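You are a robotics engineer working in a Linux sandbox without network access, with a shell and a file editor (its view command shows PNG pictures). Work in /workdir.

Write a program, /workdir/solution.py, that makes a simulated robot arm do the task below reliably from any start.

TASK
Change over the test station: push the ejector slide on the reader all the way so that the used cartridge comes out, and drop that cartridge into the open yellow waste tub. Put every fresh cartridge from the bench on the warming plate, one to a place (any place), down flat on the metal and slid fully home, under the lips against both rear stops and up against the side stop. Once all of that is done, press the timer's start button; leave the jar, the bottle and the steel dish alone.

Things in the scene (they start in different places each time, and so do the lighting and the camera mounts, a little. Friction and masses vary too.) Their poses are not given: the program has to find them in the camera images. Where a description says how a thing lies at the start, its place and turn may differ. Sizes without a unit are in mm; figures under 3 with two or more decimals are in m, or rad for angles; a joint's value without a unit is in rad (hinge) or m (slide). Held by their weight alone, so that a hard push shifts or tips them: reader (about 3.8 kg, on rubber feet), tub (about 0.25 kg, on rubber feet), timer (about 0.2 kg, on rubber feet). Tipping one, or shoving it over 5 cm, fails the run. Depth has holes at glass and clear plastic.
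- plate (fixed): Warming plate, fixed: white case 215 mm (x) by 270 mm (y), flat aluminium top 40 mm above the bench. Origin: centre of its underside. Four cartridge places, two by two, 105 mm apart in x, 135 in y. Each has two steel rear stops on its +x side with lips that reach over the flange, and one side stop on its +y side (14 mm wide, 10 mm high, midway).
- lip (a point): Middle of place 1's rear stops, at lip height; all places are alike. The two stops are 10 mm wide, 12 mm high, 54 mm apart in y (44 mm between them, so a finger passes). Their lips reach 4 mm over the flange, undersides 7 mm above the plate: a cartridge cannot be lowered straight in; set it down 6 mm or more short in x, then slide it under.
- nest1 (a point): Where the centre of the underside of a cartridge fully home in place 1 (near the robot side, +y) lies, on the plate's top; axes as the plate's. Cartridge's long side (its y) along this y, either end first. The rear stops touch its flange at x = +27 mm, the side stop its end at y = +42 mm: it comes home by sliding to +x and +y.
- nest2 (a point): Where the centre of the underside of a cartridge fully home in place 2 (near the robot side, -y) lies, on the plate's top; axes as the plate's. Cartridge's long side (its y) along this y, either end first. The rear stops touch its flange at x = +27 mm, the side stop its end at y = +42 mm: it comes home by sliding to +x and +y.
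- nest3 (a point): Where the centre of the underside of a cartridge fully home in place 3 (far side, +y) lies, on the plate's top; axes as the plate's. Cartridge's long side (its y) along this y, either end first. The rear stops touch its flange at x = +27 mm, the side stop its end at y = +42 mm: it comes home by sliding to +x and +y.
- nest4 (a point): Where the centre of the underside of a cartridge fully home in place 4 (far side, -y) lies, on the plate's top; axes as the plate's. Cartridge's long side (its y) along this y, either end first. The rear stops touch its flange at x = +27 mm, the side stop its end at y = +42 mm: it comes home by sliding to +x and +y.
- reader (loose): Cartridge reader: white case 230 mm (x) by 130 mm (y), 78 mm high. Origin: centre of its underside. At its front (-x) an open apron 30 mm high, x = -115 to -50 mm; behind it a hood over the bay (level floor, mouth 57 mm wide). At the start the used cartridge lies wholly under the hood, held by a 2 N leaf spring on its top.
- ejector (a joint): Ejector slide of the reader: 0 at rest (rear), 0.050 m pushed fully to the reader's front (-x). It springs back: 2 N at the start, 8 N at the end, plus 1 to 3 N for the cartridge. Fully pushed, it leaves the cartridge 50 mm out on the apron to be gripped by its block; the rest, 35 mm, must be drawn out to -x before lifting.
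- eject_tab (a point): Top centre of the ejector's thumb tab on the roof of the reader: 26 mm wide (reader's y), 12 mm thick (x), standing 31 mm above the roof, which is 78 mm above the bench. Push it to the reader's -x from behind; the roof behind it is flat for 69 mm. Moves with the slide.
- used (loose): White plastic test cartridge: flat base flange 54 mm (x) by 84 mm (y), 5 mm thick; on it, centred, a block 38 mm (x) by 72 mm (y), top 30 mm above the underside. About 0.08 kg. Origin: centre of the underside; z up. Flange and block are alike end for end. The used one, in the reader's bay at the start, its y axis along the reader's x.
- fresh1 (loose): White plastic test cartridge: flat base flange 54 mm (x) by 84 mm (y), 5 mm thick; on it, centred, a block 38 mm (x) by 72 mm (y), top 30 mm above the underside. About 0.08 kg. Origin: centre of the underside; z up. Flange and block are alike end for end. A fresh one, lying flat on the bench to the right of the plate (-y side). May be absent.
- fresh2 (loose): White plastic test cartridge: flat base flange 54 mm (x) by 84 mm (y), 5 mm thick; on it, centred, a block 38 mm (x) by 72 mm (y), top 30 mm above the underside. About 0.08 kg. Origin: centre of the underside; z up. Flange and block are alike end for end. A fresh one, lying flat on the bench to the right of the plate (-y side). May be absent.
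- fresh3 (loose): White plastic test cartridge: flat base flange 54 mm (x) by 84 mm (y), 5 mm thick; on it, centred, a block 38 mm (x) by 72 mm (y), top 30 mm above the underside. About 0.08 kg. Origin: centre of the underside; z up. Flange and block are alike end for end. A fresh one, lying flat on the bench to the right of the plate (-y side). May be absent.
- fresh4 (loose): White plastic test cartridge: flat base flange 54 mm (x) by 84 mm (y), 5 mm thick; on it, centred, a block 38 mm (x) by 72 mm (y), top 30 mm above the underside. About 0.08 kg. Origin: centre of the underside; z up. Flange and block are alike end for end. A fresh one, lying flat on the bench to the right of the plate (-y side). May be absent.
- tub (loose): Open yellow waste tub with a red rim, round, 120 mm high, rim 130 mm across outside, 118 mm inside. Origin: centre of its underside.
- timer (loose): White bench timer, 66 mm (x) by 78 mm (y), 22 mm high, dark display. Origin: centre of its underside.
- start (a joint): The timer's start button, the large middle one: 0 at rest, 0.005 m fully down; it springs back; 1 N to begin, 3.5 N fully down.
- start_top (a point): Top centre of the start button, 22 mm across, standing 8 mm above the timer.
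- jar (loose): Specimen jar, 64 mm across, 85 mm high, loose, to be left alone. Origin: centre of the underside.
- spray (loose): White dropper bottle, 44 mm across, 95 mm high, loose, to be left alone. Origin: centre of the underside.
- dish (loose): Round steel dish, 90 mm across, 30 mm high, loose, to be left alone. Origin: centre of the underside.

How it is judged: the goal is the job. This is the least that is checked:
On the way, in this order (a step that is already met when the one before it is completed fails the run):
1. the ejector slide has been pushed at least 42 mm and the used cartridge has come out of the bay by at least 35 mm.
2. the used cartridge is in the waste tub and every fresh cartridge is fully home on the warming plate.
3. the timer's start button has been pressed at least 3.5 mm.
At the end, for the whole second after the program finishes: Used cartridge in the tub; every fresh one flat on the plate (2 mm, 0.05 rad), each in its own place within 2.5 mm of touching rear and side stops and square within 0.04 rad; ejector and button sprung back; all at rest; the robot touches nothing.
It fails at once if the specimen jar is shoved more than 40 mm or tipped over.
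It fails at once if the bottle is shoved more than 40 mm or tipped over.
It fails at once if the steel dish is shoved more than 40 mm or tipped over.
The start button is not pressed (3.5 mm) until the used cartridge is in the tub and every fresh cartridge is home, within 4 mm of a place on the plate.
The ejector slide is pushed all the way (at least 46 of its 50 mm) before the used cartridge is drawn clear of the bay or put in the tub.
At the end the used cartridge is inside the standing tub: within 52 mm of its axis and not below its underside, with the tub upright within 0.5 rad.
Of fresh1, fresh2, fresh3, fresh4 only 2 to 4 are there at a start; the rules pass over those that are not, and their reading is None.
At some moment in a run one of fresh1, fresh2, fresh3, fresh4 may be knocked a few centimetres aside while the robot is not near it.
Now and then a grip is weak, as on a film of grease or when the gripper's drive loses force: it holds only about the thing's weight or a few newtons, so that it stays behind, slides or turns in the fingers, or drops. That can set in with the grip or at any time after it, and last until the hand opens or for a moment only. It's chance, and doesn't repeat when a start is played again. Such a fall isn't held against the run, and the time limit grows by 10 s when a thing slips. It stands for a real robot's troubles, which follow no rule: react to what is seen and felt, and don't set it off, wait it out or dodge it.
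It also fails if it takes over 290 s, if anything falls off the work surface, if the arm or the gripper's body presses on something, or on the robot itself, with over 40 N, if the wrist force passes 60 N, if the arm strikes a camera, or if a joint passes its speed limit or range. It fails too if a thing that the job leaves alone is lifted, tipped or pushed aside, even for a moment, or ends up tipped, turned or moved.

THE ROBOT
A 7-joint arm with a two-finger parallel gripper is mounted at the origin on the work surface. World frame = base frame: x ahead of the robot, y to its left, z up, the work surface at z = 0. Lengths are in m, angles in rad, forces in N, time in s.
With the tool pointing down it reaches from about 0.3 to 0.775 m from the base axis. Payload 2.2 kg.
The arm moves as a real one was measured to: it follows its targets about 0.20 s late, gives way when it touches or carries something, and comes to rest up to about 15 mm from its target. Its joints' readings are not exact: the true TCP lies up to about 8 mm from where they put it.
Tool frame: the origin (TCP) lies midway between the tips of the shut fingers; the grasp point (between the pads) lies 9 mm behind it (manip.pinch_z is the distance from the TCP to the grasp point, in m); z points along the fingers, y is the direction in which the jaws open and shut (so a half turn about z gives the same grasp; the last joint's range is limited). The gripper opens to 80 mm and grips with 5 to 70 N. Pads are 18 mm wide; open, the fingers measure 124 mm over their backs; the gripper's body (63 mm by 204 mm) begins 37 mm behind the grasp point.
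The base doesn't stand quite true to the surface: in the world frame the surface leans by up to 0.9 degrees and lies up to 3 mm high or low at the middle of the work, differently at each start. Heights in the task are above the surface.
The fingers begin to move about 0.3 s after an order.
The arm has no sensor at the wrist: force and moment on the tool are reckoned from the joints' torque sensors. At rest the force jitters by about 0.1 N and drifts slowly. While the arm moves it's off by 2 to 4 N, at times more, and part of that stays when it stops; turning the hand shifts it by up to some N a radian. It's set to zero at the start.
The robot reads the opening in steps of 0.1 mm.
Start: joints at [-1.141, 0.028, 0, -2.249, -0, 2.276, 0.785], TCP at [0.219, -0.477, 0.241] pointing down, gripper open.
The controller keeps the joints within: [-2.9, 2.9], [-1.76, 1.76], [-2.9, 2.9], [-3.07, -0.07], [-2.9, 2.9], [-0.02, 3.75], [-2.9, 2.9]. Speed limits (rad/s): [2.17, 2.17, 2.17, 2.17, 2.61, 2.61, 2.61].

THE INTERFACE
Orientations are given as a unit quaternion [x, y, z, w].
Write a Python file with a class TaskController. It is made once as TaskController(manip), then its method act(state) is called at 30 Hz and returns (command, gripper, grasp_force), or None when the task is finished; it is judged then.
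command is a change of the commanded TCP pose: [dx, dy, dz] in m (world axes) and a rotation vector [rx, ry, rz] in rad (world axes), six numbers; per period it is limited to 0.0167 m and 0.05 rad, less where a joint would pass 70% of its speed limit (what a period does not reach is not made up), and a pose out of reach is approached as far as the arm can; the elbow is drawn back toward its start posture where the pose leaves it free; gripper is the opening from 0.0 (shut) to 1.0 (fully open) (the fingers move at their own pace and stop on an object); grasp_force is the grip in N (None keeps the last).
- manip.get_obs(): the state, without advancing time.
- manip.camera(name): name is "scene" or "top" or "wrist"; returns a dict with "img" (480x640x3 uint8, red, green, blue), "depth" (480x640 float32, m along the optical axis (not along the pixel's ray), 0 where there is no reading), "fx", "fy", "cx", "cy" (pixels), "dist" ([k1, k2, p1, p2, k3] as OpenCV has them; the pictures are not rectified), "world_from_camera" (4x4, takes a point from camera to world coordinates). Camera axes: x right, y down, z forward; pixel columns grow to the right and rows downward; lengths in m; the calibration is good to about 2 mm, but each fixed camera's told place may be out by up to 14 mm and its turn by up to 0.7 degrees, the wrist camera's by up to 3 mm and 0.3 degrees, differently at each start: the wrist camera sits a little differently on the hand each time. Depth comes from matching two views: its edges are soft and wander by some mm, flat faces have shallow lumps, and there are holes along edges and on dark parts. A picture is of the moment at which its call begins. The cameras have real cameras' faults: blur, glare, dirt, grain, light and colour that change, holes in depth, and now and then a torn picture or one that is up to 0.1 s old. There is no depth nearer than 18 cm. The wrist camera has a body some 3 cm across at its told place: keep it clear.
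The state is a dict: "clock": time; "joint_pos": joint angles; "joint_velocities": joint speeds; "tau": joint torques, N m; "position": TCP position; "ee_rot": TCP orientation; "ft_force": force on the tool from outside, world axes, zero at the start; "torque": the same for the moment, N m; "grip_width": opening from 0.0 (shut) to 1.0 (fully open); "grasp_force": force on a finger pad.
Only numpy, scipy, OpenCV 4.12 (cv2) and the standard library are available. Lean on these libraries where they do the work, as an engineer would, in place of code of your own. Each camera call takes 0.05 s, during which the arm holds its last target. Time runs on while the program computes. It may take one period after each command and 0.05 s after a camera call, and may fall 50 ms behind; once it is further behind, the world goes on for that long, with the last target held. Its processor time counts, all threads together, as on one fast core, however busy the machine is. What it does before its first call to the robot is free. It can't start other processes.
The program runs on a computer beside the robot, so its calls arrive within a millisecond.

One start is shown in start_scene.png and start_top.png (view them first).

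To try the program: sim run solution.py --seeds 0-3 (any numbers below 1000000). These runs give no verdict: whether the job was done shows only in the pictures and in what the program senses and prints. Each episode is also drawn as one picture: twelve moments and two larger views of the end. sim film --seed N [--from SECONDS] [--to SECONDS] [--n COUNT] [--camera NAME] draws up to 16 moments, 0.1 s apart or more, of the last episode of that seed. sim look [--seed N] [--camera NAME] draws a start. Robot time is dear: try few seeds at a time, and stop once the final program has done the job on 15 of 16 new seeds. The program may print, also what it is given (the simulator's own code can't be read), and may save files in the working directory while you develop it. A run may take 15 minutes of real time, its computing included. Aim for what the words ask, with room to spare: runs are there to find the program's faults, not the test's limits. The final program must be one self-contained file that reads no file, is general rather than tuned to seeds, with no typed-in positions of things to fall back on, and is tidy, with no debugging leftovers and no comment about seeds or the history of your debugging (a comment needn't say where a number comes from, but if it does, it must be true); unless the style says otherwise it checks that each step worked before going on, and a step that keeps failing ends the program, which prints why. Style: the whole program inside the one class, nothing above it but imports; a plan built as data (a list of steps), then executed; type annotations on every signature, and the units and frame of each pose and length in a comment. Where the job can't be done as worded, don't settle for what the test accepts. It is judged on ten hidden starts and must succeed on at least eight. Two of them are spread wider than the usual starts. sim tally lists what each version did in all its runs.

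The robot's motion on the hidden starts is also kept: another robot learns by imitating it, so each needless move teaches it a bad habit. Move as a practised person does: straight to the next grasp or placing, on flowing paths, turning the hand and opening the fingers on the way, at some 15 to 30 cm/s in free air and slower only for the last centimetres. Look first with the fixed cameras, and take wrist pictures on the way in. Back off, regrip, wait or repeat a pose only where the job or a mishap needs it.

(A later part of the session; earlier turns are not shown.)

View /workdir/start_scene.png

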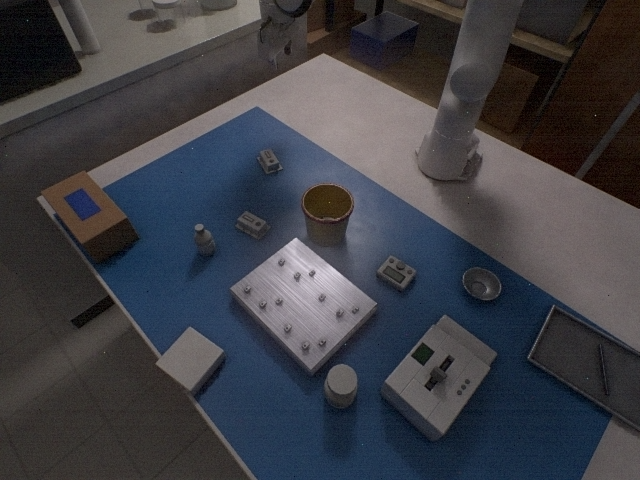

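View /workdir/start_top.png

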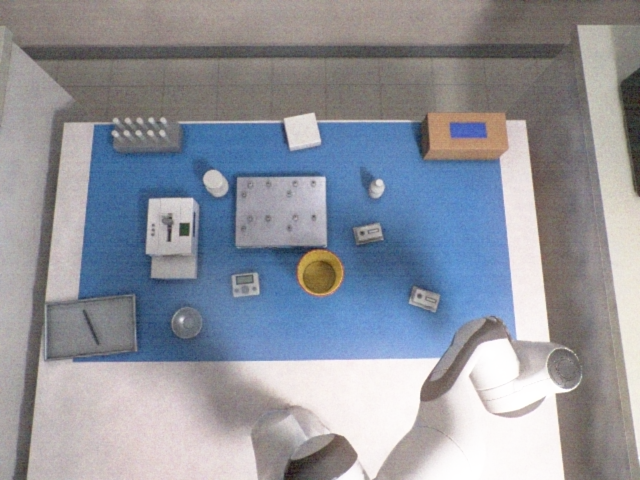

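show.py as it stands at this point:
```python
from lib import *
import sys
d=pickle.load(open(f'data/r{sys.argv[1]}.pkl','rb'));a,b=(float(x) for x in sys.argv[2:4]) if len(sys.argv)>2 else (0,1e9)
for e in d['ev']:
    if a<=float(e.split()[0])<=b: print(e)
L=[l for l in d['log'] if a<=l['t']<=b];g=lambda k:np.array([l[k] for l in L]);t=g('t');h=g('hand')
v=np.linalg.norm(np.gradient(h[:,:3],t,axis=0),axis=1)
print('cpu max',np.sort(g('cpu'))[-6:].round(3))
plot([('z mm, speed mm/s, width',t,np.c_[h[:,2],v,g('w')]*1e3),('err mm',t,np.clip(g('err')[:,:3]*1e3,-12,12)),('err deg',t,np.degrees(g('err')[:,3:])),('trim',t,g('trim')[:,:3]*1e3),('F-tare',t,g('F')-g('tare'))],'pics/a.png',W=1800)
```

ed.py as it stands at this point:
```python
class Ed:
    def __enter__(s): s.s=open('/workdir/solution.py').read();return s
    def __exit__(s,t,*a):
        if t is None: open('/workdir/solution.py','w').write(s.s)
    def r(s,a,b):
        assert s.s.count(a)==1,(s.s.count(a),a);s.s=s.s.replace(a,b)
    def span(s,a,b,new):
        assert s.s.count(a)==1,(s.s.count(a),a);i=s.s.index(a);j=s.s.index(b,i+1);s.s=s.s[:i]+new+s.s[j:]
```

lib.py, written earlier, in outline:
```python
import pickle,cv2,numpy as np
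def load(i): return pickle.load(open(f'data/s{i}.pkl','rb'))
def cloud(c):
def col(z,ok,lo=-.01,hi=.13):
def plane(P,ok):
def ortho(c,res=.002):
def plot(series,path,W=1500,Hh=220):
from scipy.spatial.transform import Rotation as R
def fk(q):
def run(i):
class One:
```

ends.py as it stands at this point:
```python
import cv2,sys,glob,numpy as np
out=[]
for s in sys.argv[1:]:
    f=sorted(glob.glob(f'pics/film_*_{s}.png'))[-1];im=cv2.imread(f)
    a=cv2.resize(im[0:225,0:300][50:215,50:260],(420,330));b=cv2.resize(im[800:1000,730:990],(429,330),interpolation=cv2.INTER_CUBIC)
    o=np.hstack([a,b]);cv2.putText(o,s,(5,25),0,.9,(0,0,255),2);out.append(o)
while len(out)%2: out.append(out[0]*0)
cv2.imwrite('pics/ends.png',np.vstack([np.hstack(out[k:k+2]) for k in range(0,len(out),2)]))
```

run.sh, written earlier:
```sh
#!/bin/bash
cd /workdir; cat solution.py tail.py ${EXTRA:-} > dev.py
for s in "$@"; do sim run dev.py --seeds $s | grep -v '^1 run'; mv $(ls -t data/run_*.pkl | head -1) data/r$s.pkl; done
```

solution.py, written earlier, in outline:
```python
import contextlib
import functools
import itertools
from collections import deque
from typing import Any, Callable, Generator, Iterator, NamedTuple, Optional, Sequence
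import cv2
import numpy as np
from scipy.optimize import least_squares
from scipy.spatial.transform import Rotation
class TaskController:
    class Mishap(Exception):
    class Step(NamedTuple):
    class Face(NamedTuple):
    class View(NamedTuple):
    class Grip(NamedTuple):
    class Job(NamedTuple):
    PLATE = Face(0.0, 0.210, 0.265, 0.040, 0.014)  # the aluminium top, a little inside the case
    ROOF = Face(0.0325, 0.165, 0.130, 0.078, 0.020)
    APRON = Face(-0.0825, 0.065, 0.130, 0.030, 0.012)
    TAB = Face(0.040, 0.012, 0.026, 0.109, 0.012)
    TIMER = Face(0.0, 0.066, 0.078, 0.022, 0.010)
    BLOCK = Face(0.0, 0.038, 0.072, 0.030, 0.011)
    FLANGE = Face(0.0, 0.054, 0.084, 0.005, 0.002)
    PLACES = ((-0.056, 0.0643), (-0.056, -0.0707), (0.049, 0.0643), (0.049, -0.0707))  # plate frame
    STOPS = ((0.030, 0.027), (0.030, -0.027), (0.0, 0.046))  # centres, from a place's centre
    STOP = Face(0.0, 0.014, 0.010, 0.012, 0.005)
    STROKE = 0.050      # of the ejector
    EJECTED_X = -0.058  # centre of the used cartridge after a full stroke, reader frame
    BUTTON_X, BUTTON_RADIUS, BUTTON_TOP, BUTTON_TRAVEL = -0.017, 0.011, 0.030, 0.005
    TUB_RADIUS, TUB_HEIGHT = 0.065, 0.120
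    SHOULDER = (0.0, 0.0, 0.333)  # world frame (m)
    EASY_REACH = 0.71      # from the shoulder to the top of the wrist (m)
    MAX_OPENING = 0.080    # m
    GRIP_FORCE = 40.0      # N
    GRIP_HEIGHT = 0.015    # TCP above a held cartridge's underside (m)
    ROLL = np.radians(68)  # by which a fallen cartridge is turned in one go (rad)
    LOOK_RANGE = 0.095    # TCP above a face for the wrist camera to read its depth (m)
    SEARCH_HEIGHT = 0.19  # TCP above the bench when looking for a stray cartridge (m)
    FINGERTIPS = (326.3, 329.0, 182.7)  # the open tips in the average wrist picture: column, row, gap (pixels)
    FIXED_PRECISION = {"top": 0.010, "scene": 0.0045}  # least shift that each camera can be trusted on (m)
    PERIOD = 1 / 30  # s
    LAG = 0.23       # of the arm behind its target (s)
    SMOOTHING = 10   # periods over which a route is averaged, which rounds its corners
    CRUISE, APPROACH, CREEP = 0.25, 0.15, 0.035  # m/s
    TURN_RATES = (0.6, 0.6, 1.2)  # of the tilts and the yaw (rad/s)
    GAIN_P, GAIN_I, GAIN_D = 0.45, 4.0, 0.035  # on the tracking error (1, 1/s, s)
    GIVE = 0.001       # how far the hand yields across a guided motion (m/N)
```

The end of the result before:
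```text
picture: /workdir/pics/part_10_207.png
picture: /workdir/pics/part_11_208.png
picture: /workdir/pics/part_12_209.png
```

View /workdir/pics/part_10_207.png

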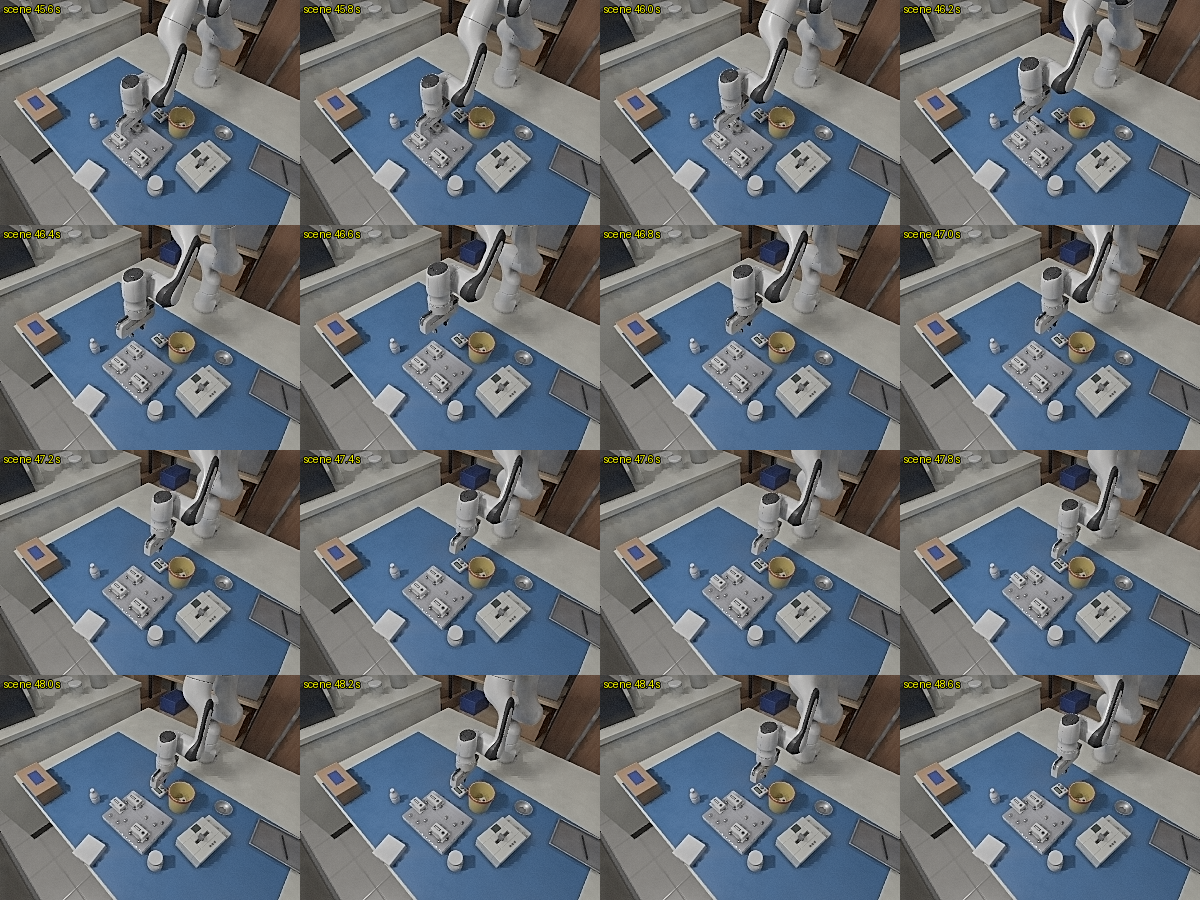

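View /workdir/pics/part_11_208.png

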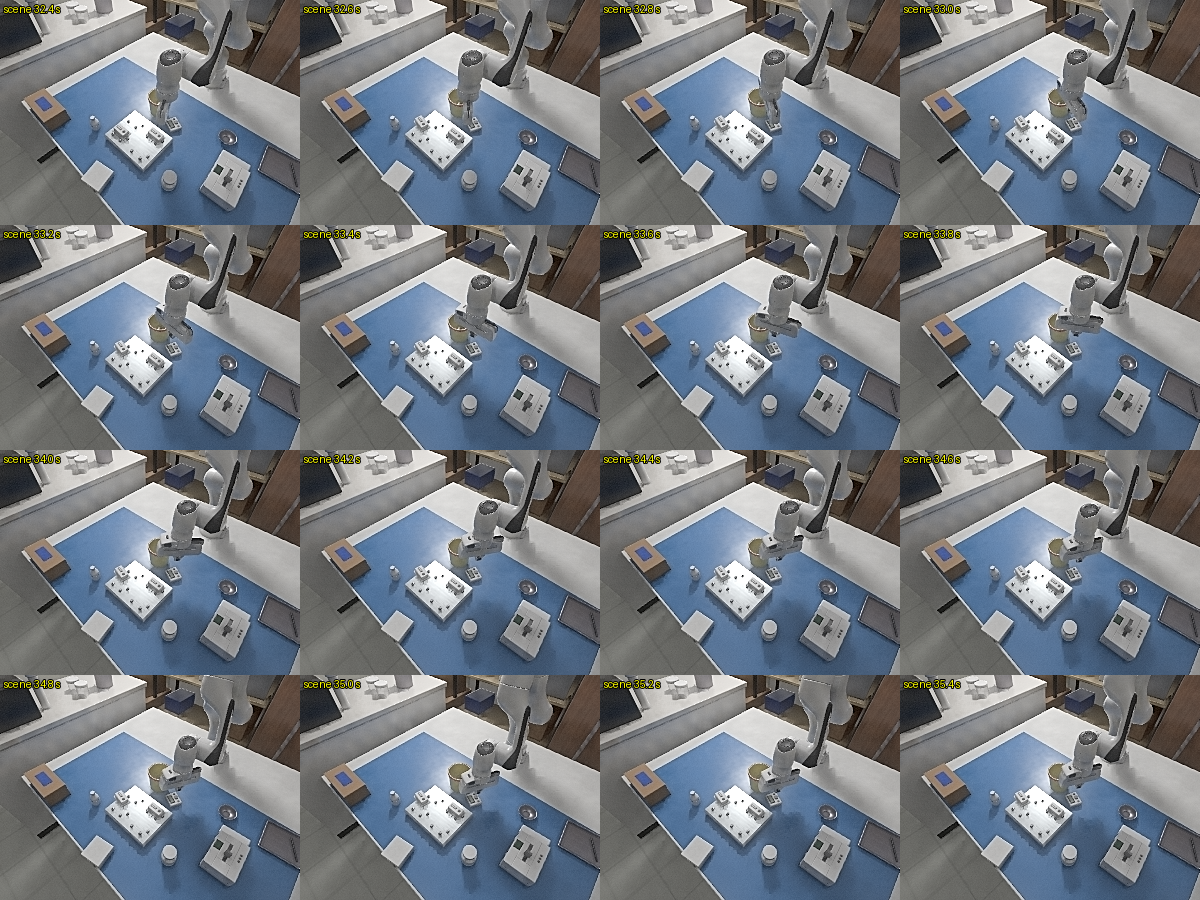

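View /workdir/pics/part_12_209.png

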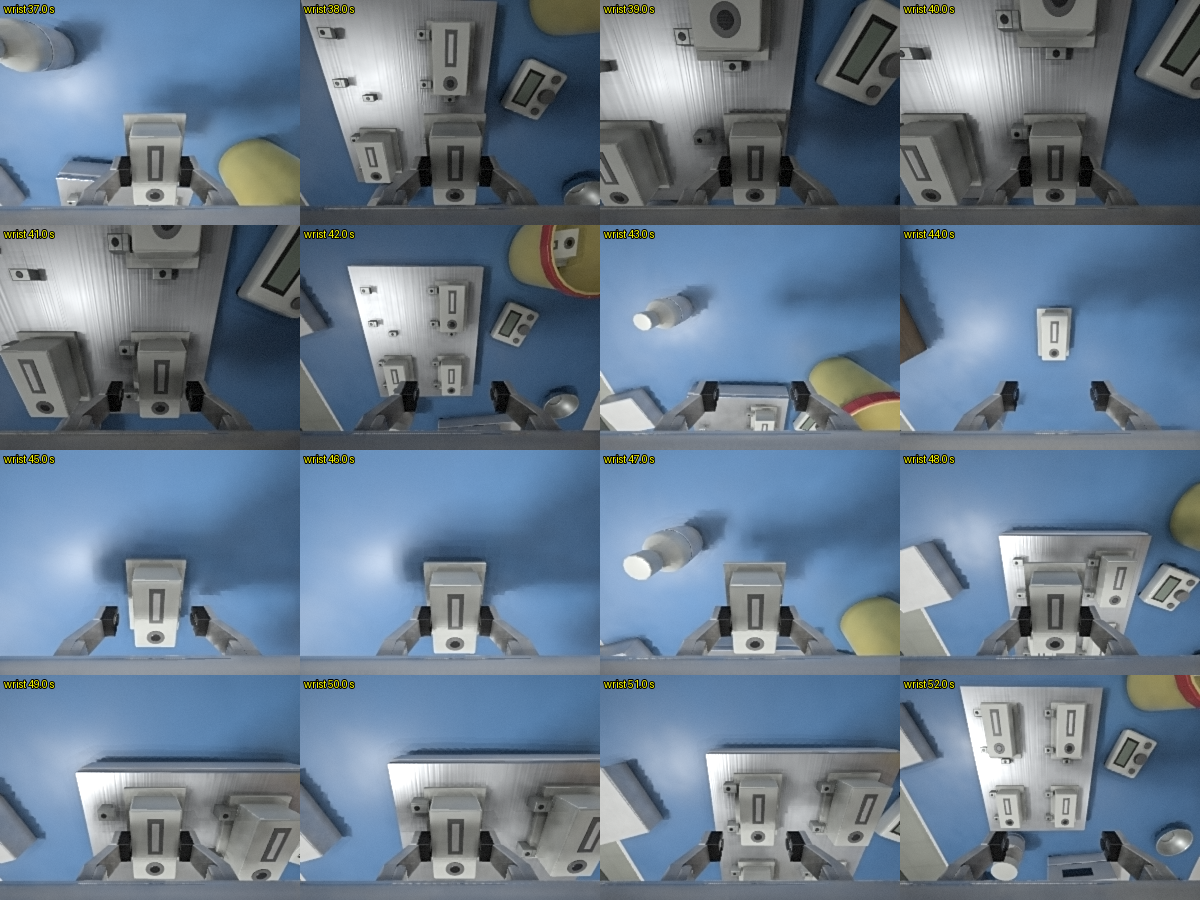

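```bash
cd /workdir && cat >> tail.py <<'E'

_fm=TaskController._forget_moved
def fm(s,v,p,t):
    b=list(s.filled);r=[(k,None if p is None or (q:=s._seating(v,p,k)) is None else (np.array(q)*1e3).round(1)) for k in b];_fm(s,v,p,t)
    s.note('FORGET' if b!=s.filled else 'keep',t,r)
TaskController._forget_moved=fm
E
./run.sh 209; python3 show.py 209 | grep -E 'FORGET|keep|FIT|SEAT|_audit|_push|_start|register' | cut -c1-220
```

```text
seed 209: ran (63.71 s, 0.61 s of it while the program computed)
  peaks (forces smoothed over 0.04 s; joint_speed as a share of its limit): {'wrist_N': 17.37, 'joint_speed': 0.61}
  printed:
    Done: used cartridge in the tub, 4 fresh ones home, timer started.
seed 209 drawn, picture: /workdir/pics/film_119_209.png
4.38 register [5.9 6.3] dyaw 1.1 tilt [23.3  6.2]
15.03 register [ 1.4 -4.9] dyaw 0.9 tilt [ 17.5 -15.3]
19.19 keep 0.004 []
19.19 register [-2.   4.4] dyaw 0.9 tilt [21.7 -6.4]
20.61 > _push
21.71 < _push [702.1 103.6  49.3] F [-10.3  -6.6   4.8] w 37.6
21.71 SEAT [ 1.   1.6 -5.7]
23.01 keep 0.003 []
24.81 register [ 1.6 -2.1] dyaw 3.4 tilt [ 20.  -17.3]
28.27 keep 0.004 [(2, None)]
28.27 register [-2.3  3.9] dyaw 1.2 tilt [21.2 -9.3]
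29.52 > _push
30.46 < _push [588.1 -22.5  55.6] F [-7.6 -5.4  4.9] w 71.3
30.46 SEAT [3.5 1.1 0.6]
31.73 keep 0.003 [(2, array([ -0.8,  -1.1,  -0.1, -14.3]))]
33.46 register [ 0.9 -7.2] dyaw 0.4 tilt [ 12.2 -20. ]
38.02 keep 0.004 [(2, array([-0.9, -1.3, -0.2, -8.9])), (1, None)]
38.02 register [0.4 7.3] dyaw -0.5 tilt [20.9 -5. ]
39.34 > _push
40.21 < _push [596.9 109.3  55.9] F [-9.3 -6.7  5.3] w 37.6
40.21 SEAT [ 1.7 -2.3  0.9]
41.48 keep 0.003 [(2, array([ -1. ,  -0.5,  -0.1, -11.6])), (1, None)]
43.71 register [ 0.3 -6.2] dyaw 0.2 tilt [ 13.3 -19.5]
47.71 keep 0.004 [(2, None), (1, array([ 1.3, -1.1, -0.3,  4.8])), (0, array([ 0.2,  0.1,  0. , -5.2]))]
47.71 register [-2.5  1.7] dyaw 0.5 tilt [ 20.4 -10.2]
49.02 > _push
50.02 < _push [690.9 -31.8  56.4] F [-9.5 -5.3  5.5] w 37.4
50.02 SEAT [ 1.6 -0.3  1.4]
51.29 FORGET 0.003 [(2, array([-0.2, -0.9, -0. , -7.3])), (1, array([ 0.9, -0.3, -0.4,  4.9])), (0, array([ 2. , -2.5, -0.1, 91.8]))]
52.27 keep 0.003 [(2, array([ -0.3,  -0.3,  -0. , -10.5])), (1, array([ 0.6,  1. , -0.1, -3. ])), (3, array([-0.3,  1.1, -0.3, -7.2]))]
52.27   FIT 432 [598. 109.  69.] (array([598.5, 113.4,  40. ]), array([0., 0., 1.]), 175)
52.27   FIT 437 [598. 110.  69.] (array([598.6, 114. ,  40. ]), array([0., 0., 1.]), 175)
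52.58   FIT 439 [598. 110.  69.] (array([598.4, 114. ,  40. ]), array([0., 0., 1.]), 175)
52.58 register [3.8 3.3] dyaw 0.1 tilt [21.7 -4.5]
54.63 > _push
55.23 < _push [595.6 111.   54.8] F [-8.4 -5.4  5.3] w 37.6
55.23 SEAT [ 1.  -0.2 -0.2]
56.50 keep 0.003 [(2, array([-0.5, -0.4, -0.2, -2.9])), (1, None), (3, None)]
56.50 > _start_timer
59.03 register [0.1 0.2] dyaw 27.4 tilt [21.9 -1. ]
59.65 > _audit
59.65 keep 0.01 [(2, array([  1.8,  -0.7,   1.1, -59.9])), (1, array([-0.5,  2.6, -0.4, 27.5])), (3, array([  1.4,  -0.4,   2.1, -34.3])), (0, array([ 3.3,  0.1,  0.1, 19.3]))]
59.73 keep 0.0045 [(2, array([-0.3, -0.7,  0.5, 49.6])), (1, array([-0.2, -1.5,  0.8,  4.1])), (3, array([  0.9,  -1.3,   0.2, -27.3])), (0, array([ 0.9,  0.1, -0. , 12.8]))]
59.82 < _audit [437.5  35.7  69.4] F [ 0.5 -0.9 -0.8] w 0.4
60.92 > _push
61.15 < _push [445.   39.1  23. ] F [-3.5 -0.4 13.4] w 0.4
61.98 < _start_timer [448.5  39.3  93.7] F [ 0.6  0.8 -1.6] w 0.4
61.98 > _audit
61.98 keep 0.01 [(2, array([ 1.7,  0. ,  1.2, -4.3])), (1, array([  2.1,   3.6,   2.6, -96.3])), (3, array([  2.4,   1.2,   1.5, 124.4])), (0, array([ 1. , -0.2,  1. , 36.8]))]
62.07 keep 0.0045 [(2, array([-1.4, -0.5,  1.2, -1.9])), (1, array([ -0.4,   0.5,   0.2, -15.6])), (3, array([ -0.4,  -1.8,   0.6, -27. ])), (0, array([-0.4,  0.1, -0.3, 20.5]))]
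62.15 < _audit [442.7  38.7 105.2] F [ 0.6  0.8 -2.8] w 0.4
```

```bash
cd /workdir && python3 - <<'E'
from ed import Ed
with Ed() as e:
    e.r("max(-x, -y, abs(turn) * self.BLOCK.width / 2) > tolerance","max(-x, -y, abs(turn) * self.BLOCK.length / 2) > tolerance")
    e.r("self._forget_moved(view, plate, 0.003)\n                    self.filled","self._forget_moved(view, plate, 0.004)\n                    self.filled")
    e.r('''        yield from self._until(lambda: self._hand()[2] < press[2] + 0.008)
''','''        yield from self._until(lambda: self._hand()[2] < press[2] + 0.012)
        yield from self._audit()  # the last moment at which the finger can still be stopped
        yield from self._until(lambda: self._hand()[2] < press[2] + 0.008)
''')
E
cat > gap.py <<'E'
from lib import *
from solution import TaskController as TC
np.set_printoptions(precision=0,suppress=True,linewidth=170)
class M:
    def __init__(s,d): s.d=d;s.k=0
    def camera(s,n): s.k+=1;return s.d[n][s.k%len(s.d[n])]
out=[]
for i in range(64):
    d=load(i);c=TC(M(d));c._sense(d['st']);next(c._survey())
    t=c._within(c.reader,c.tub[:3,3])[:2];g=[]
    for x in (-.071,-.103,-.121):
        g.append(np.linalg.norm(np.maximum(abs(t-(x,0))-(.0315,.102),0))-.065)
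    out.append((i,*(t*1e3),*(np.array(g)*1e3),*(c.reader[:2,3]*1e3),np.degrees(c._yaw(c.reader)),*(c.tub[:2,3]*1e3)))
o=np.array(out);print(o[np.argsort(o[:,3:6].min(1))][:14]);print(o.min(0),o.max(0))
E
python3 gap.py
```

```text
[[  25. -132. -168.    7.    1.    1.  536.  239.    5.  420.   60.]
 [  30.  -65. -169.    2.    2.    7.  483.  274.   -4.  406.  110.]
 [   9. -175. -168.   33.   12.    5.  606.  318.    5.  446.  136.]
 [  54.  -30. -173.    7.   18.   28.  527.  336.  -10.  468.  170.]
 [   0. -137. -175.   15.    8.    8.  554.  308.   -1.  414.  136.]
 [  55. -115. -180.   14.   13.   13.  575.  284.  -11.  428.  130.]
 [  23. -202. -168.   54.   29.   17.  589.  312.    6.  406.  124.]
 [  48. -110. -188.   21.   21.   21.  521.  363.    4.  424.  168.]
 [  61. -113. -194.   27.   27.   27.  523.  283.    1.  412.   88.]
 [   6.  -21. -196.   31.   42.   51.  506.  302.   -8.  460.  110.]
 [  51. -132. -204.   41.   37.   37.  533.  363.   -4.  388.  168.]
 [  53. -138. -204.   43.   37.   37.  570.  345.  -10.  398.  168.]
 [  32. -104. -205.   38.   38.   38.  567.  345.   -7.  440.  154.]
 [  17. -150. -206.   50.   40.   39.  589.  292.   -6.  416.  104.]]
[   0. -202. -462.    2.    1.    1.  462.  239.  -15.  388.  -98.] [  63.   45. -168.  298.  295.  295.  606.  388.    6.  474.  170.]
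```

```bash
cd /workdir && awk 'length>120{print FILENAME": "FNR}' solution.py; cp solution.py v_final2.py; sim run solution.py --seeds 210-215 | grep -v drawn; sim tally | tail -1; python3 ends.py 210 211 212 213 214 215
```

View /workdir/pics/ends.png

```text
seed 210: ran (54.62 s, 0.1 s of it while the program computed)
  peaks (forces smoothed over 0.04 s; joint_speed as a share of its limit): {'wrist_N': 16.7, 'joint_speed': 0.42}
  printed:
    Done: used cartridge in the tub, 4 fresh ones home, timer started.
seed 211: ran (45.57 s, 0.1 s of it while the program computed)
  peaks (forces smoothed over 0.04 s; joint_speed as a share of its limit): {'wrist_N': 15.23, 'joint_speed': 0.65}
  printed:
    Done: used cartridge in the tub, 3 fresh ones home, timer started.
seed 212: ran (37.42 s, 0.08 s of it while the program computed)
  peaks (forces smoothed over 0.04 s; joint_speed as a share of its limit): {'wrist_N': 16.16, 'joint_speed': 0.68}
  printed:
    Done: used cartridge in the tub, 2 fresh ones home, timer started.
seed 213: ran (55.73 s, 0.11 s of it while the program computed)
  peaks (forces smoothed over 0.04 s; joint_speed as a share of its limit): {'wrist_N': 16.51, 'joint_speed': 0.63}
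  printed:
    Done: used cartridge in the tub, 4 fresh ones home, timer started.
seed 214: ran (44.73 s, 0.06 s of it while the program computed)
  peaks (forces smoothed over 0.04 s; joint_speed as a share of its limit): {'wrist_N': 15.05, 'joint_speed': 0.4}
  printed:
    Done: used cartridge in the tub, 3 fresh ones home, timer started.
seed 215: ran (58.28 s, 0.28 s of it while the program computed)
  peaks (forces smoothed over 0.04 s; joint_speed as a share of its limit): {'wrist_N': 16.28, 'joint_speed': 0.68}
  printed:
    10.6 s, drop the used cartridge in the tub, try 1: the cartridge slipped out of the grip
    Done: used cartridge in the tub, 4 fresh ones home, timer started.
6 run
version 24, solution.py as it stands: 6 runs, on seeds 210-215; peak wrist force 17 N, highest fall 92 mm, largest shift of a thing to be left alone 0 mm
```

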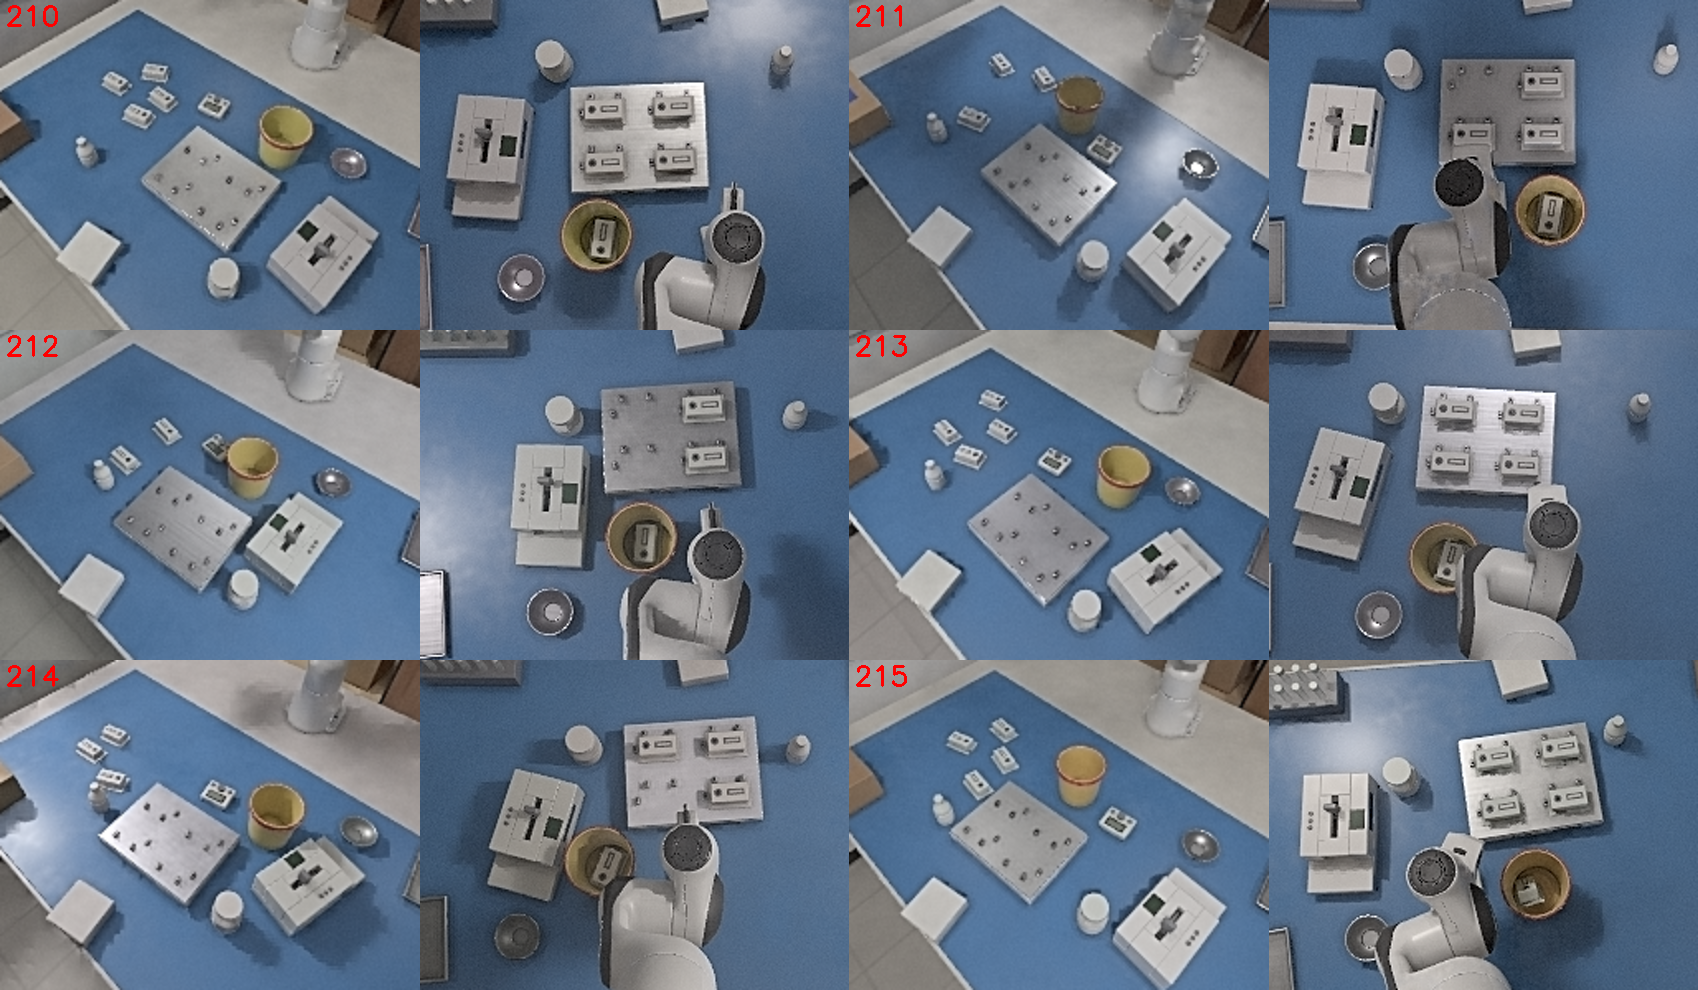

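```bash
cd /workdir && sim film --seed 215 --from 9.4 --to 10.9 --n 16 --camera wrist; sim run solution.py --seeds 216-220 | grep -v drawn; sim tally | tail -1; python3 ends.py 216 217 218 219 220
```

View /workdir/pics/part_13_215.png

View /workdir/pics/ends.png

```text
picture: /workdir/pics/part_13_215.png
seed 216: ran (46.54 s, 0.66 s of it while the program computed)
  peaks (forces smoothed over 0.04 s; joint_speed as a share of its limit): {'wrist_N': 17.61, 'joint_speed': 0.53}
  printed:
    28.3 s, load the warming plate, try 1: the cartridge is not flat on the plate
    34.4 s, load the warming plate, try 2: the cartridge slipped out of the grip
    Done: used cartridge in the tub, 2 fresh ones home, timer started.
seed 217: ran (54.11 s, 0.11 s of it while the program computed)
  peaks (forces smoothed over 0.04 s; joint_speed as a share of its limit): {'wrist_N': 14.9, 'joint_speed': 0.46}
  printed:
    Done: used cartridge in the tub, 4 fresh ones home, timer started.
seed 218: ran (46.18 s, 0.57 s of it while the program computed)
  peaks (forces smoothed over 0.04 s; joint_speed as a share of its limit): {'wrist_N': 15.92, 'joint_speed': 0.44}
  printed:
    10.1 s, drop the used cartridge in the tub, try 1: the cartridge slipped out of the grip
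    21.0 s, load the warming plate, try 1: the cartridge slipped out of the grip
    Done: used cartridge in the tub, 2 fresh ones home, timer started.
seed 219: ran (36.88 s, 0.1 s of it while the program computed)
  peaks (forces smoothed over 0.04 s; joint_speed as a share of its limit): {'wrist_N': 14.49, 'joint_speed': 0.41}
  printed:
    Done: used cartridge in the tub, 2 fresh ones home, timer started.
seed 220: ran (44.08 s, 0.08 s of it while the program computed)
  peaks (forces smoothed over 0.04 s; joint_speed as a share of its limit): {'wrist_N': 16.48, 'joint_speed': 0.61}
  printed:
    Done: used cartridge in the tub, 3 fresh ones home, timer started.
5 run
version 24, solution.py as it stands: 11 runs, on seeds 210-220; peak wrist force 18 N, highest fall 92 mm, largest shift of a thing to be left alone 0 mm
```

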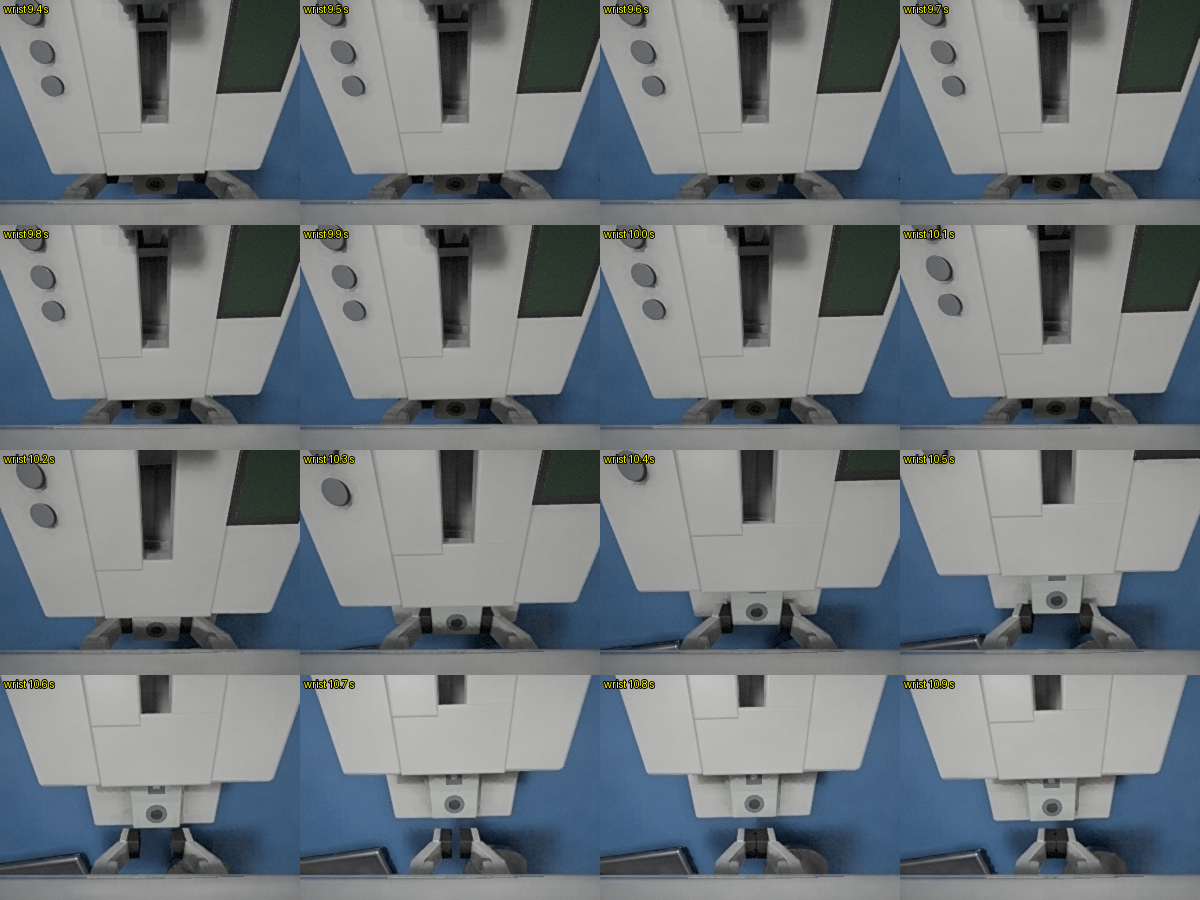

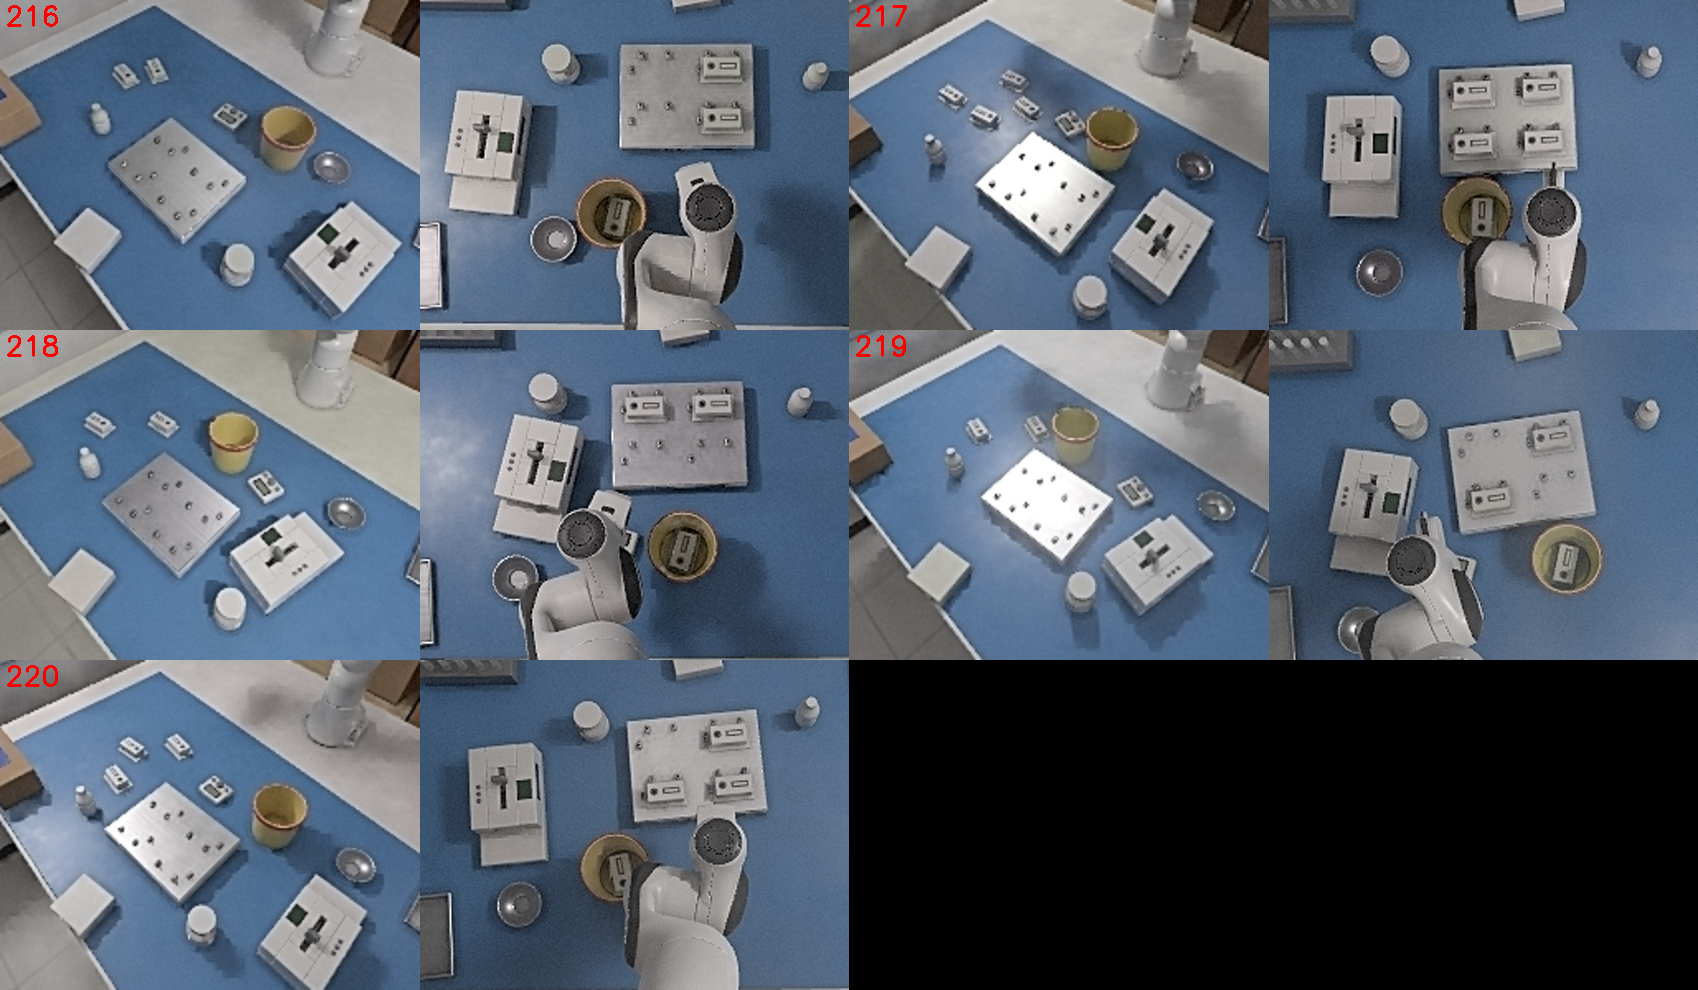

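```bash
cd /workdir && sim film --seed 216 --from 25 --to 40 --n 16 --camera wrist; sim run solution.py --seeds 221-225 | grep -v drawn; sim tally | tail -1; python3 ends.py 221 222 223 224 225
```

View /workdir/pics/part_14_216.png

View /workdir/pics/ends.png

```text
picture: /workdir/pics/part_14_216.png
seed 221: ran (39.05 s, 0.05 s of it while the program computed)
  peaks (forces smoothed over 0.04 s; joint_speed as a share of its limit): {'wrist_N': 15.95, 'joint_speed': 0.45}
  printed:
    Done: used cartridge in the tub, 2 fresh ones home, timer started.
seed 222: ran (60.39 s, 0.16 s of it while the program computed)
  peaks (forces smoothed over 0.04 s; joint_speed as a share of its limit): {'wrist_N': 16.88, 'joint_speed': 0.67}
  printed:
    35.8 s, load the warming plate, try 1: the cartridge slipped out of the grip
    Done: used cartridge in the tub, 4 fresh ones home, timer started.
seed 223: ran (36.71 s, 0.17 s of it while the program computed)
  peaks (forces smoothed over 0.04 s; joint_speed as a share of its limit): {'wrist_N': 16.39, 'joint_speed': 0.4}
  printed:
    Done: used cartridge in the tub, 2 fresh ones home, timer started.
seed 224: ran (36.33 s, 0.18 s of it while the program computed)
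  peaks (forces smoothed over 0.04 s; joint_speed as a share of its limit): {'wrist_N': 15.48, 'joint_speed': 0.5}
  printed:
    Done: used cartridge in the tub, 2 fresh ones home, timer started.
seed 225: ran (53.15 s, 0.45 s of it while the program computed)
  peaks (forces smoothed over 0.04 s; joint_speed as a share of its limit): {'wrist_N': 15.53, 'joint_speed': 0.52}
  printed:
    40.4 s, load the warming plate, try 1: the cartridge did not meet the plate
    Done: used cartridge in the tub, 3 fresh ones home, timer started.
5 run
version 24, solution.py as it stands: 16 runs, on seeds 210-225; peak wrist force 18 N, highest fall 92 mm, largest shift of a thing to be left alone 0 mm
```

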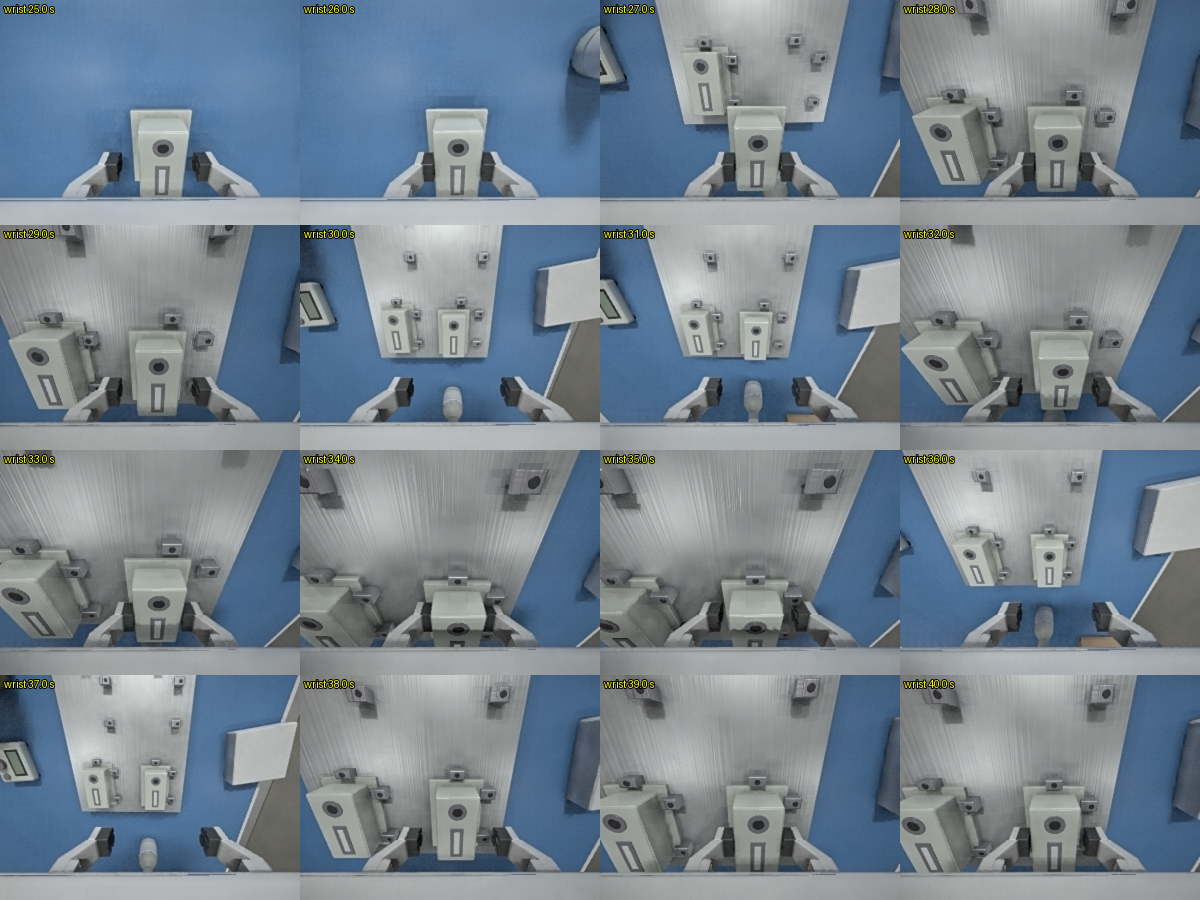

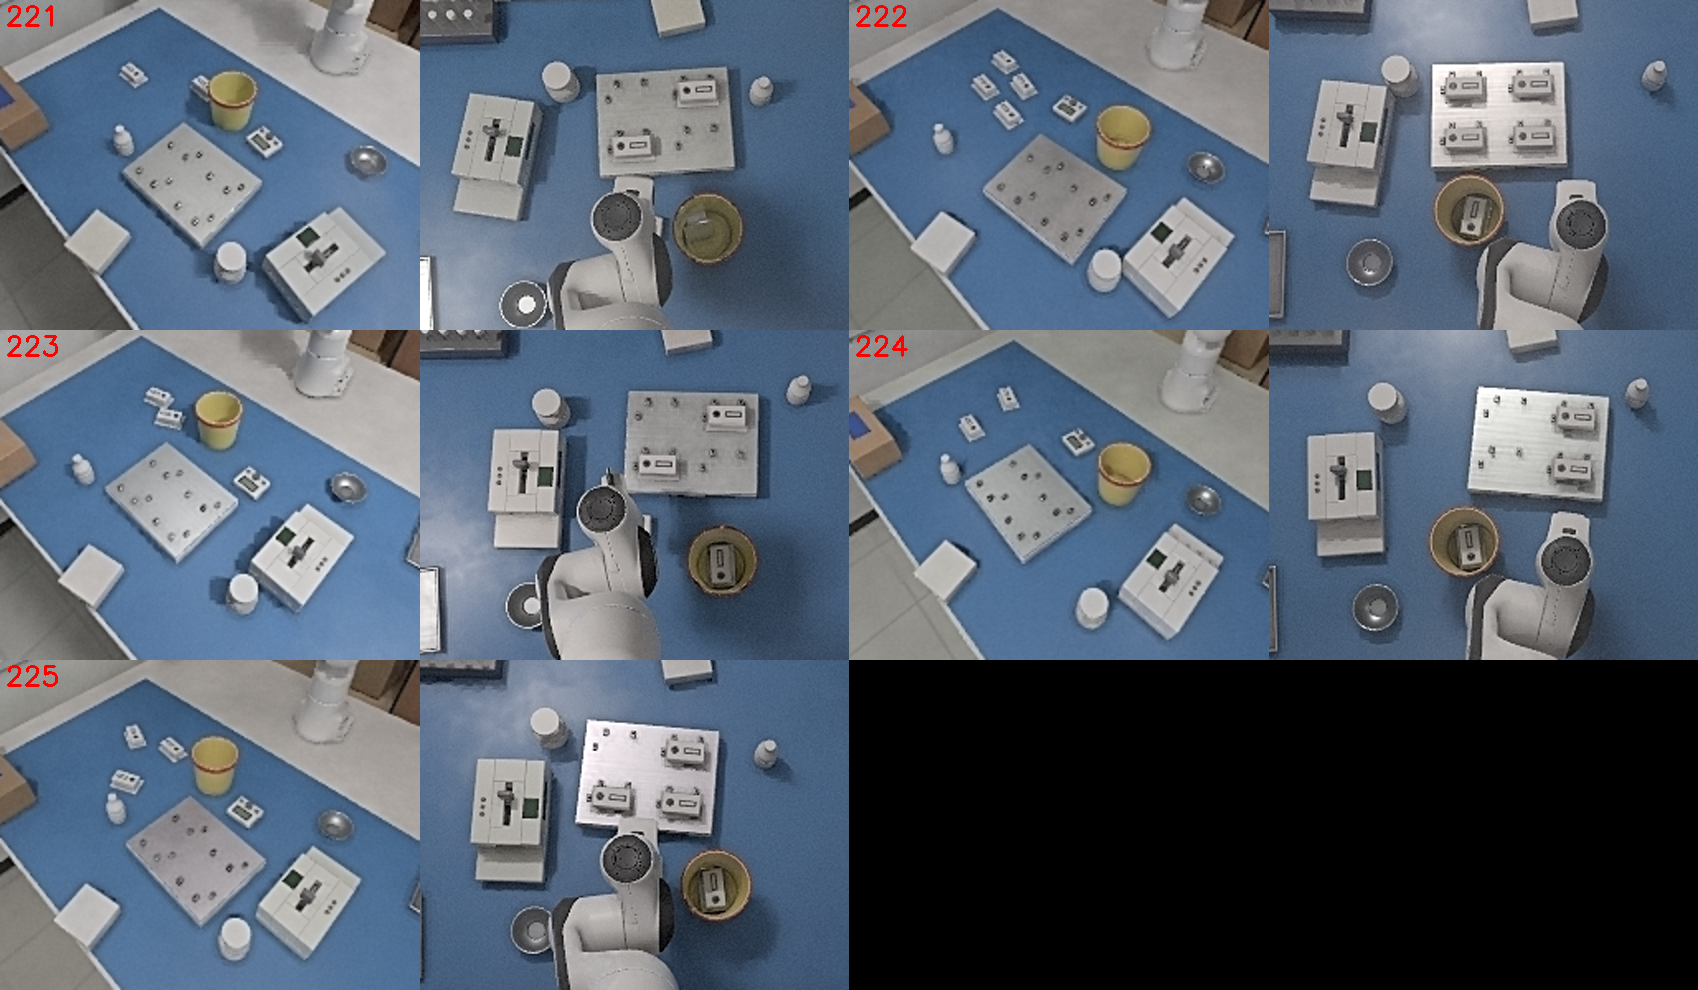

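```bash
cd /workdir && cmp solution.py v_final2.py && python3 -c "import solution" && sim tally | tail -16; cat drop.py | head -30
```

```text
versions 1-12: 81 runs
version 13, who.py: 16 runs, on seeds 106-121; peak wrist force 0 N, highest fall 0 mm, largest shift of a thing to be left alone 0 mm
version 14, dev.py: 4 runs, on seeds 108,111,114,118; peak wrist force 17 N, highest fall 87 mm, largest shift of a thing to be left alone 0 mm
version 15, dev.py: 1 runs, on seeds 5; peak wrist force 2 N, highest fall 2 mm, largest shift of a thing to be left alone 0 mm
version 16, dev.py: 1 runs, on seeds 5; peak wrist force 2 N, highest fall 3 mm, largest shift of a thing to be left alone 0 mm
version 17, dev.py: 1 runs, on seeds 5; peak wrist force 2 N, highest fall 4 mm, largest shift of a thing to be left alone 0 mm
version 18, dev.py: 1 runs, on seeds 5; peak wrist force 2 N, highest fall 4 mm, largest shift of a thing to be left alone 0 mm
version 19, dev.py: 1 runs, on seeds 5; peak wrist force 60 N, highest fall 9 mm, largest shift of a thing to be left alone 0 mm
version 20, dev.py: 1 runs, on seeds 5; peak wrist force 27 N, highest fall 1 mm, largest shift of a thing to be left alone 0 mm
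version 21, dev.py: 1 runs, on seeds 5; peak wrist force 12 N, highest fall 0 mm, largest shift of a thing to be left alone 0 mm
version 22, solution.py: 10 runs, on seeds 200-209; peak wrist force 18 N, highest fall 93 mm, largest shift of a thing to be left alone 0 mm
version 23, dev.py: 1 runs, on seeds 209; peak wrist force 17 N, highest fall 83 mm, largest shift of a thing to be left alone 0 mm
version 24, solution.py as it stands: 16 runs, on seeds 210-225; peak wrist force 18 N, highest fall 92 mm, largest shift of a thing to be left alone 0 mm

# test only: make the jaws let go once per cartridge at a random point of the carry
Logged=TaskController
class TaskController(Logged):
    def __init__(s,m):
        super().__init__(m);s.rng=np.random.default_rng();s.drop_at=None;s.drops=0;s.until=0;s.did=set()
        if os.path.exists('/workdir/SKIP'): del s.plan[1:3]
        s.plan=[p._replace(tries=12) if 'load' in p.name else p for p in s.plan]
    def act(s,st):
        r=super().act(st)
        if r is None: return r
        key=(len(s.filled),s.used is None and s.held is not None and s._hand()[1]>.15 and not s.filled)
        if s.held is not None and not s.in_contact and key not in s.did and s._hand()[2]>.04:
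            if s.drop_at is None: s.drop_at=st['clock']+s.rng.uniform(0,.9)
            if st['clock']>s.drop_at: s.did.add(key);s.drop_at=None;s.until=st['clock']+.12;s.w=s.held.width+.003;s.note('DROP',(s._hand()[:3]*1e3).round())
        if st['clock']<s.until: return r[0],min(s.w/.08,1),r[2]
        return r
```

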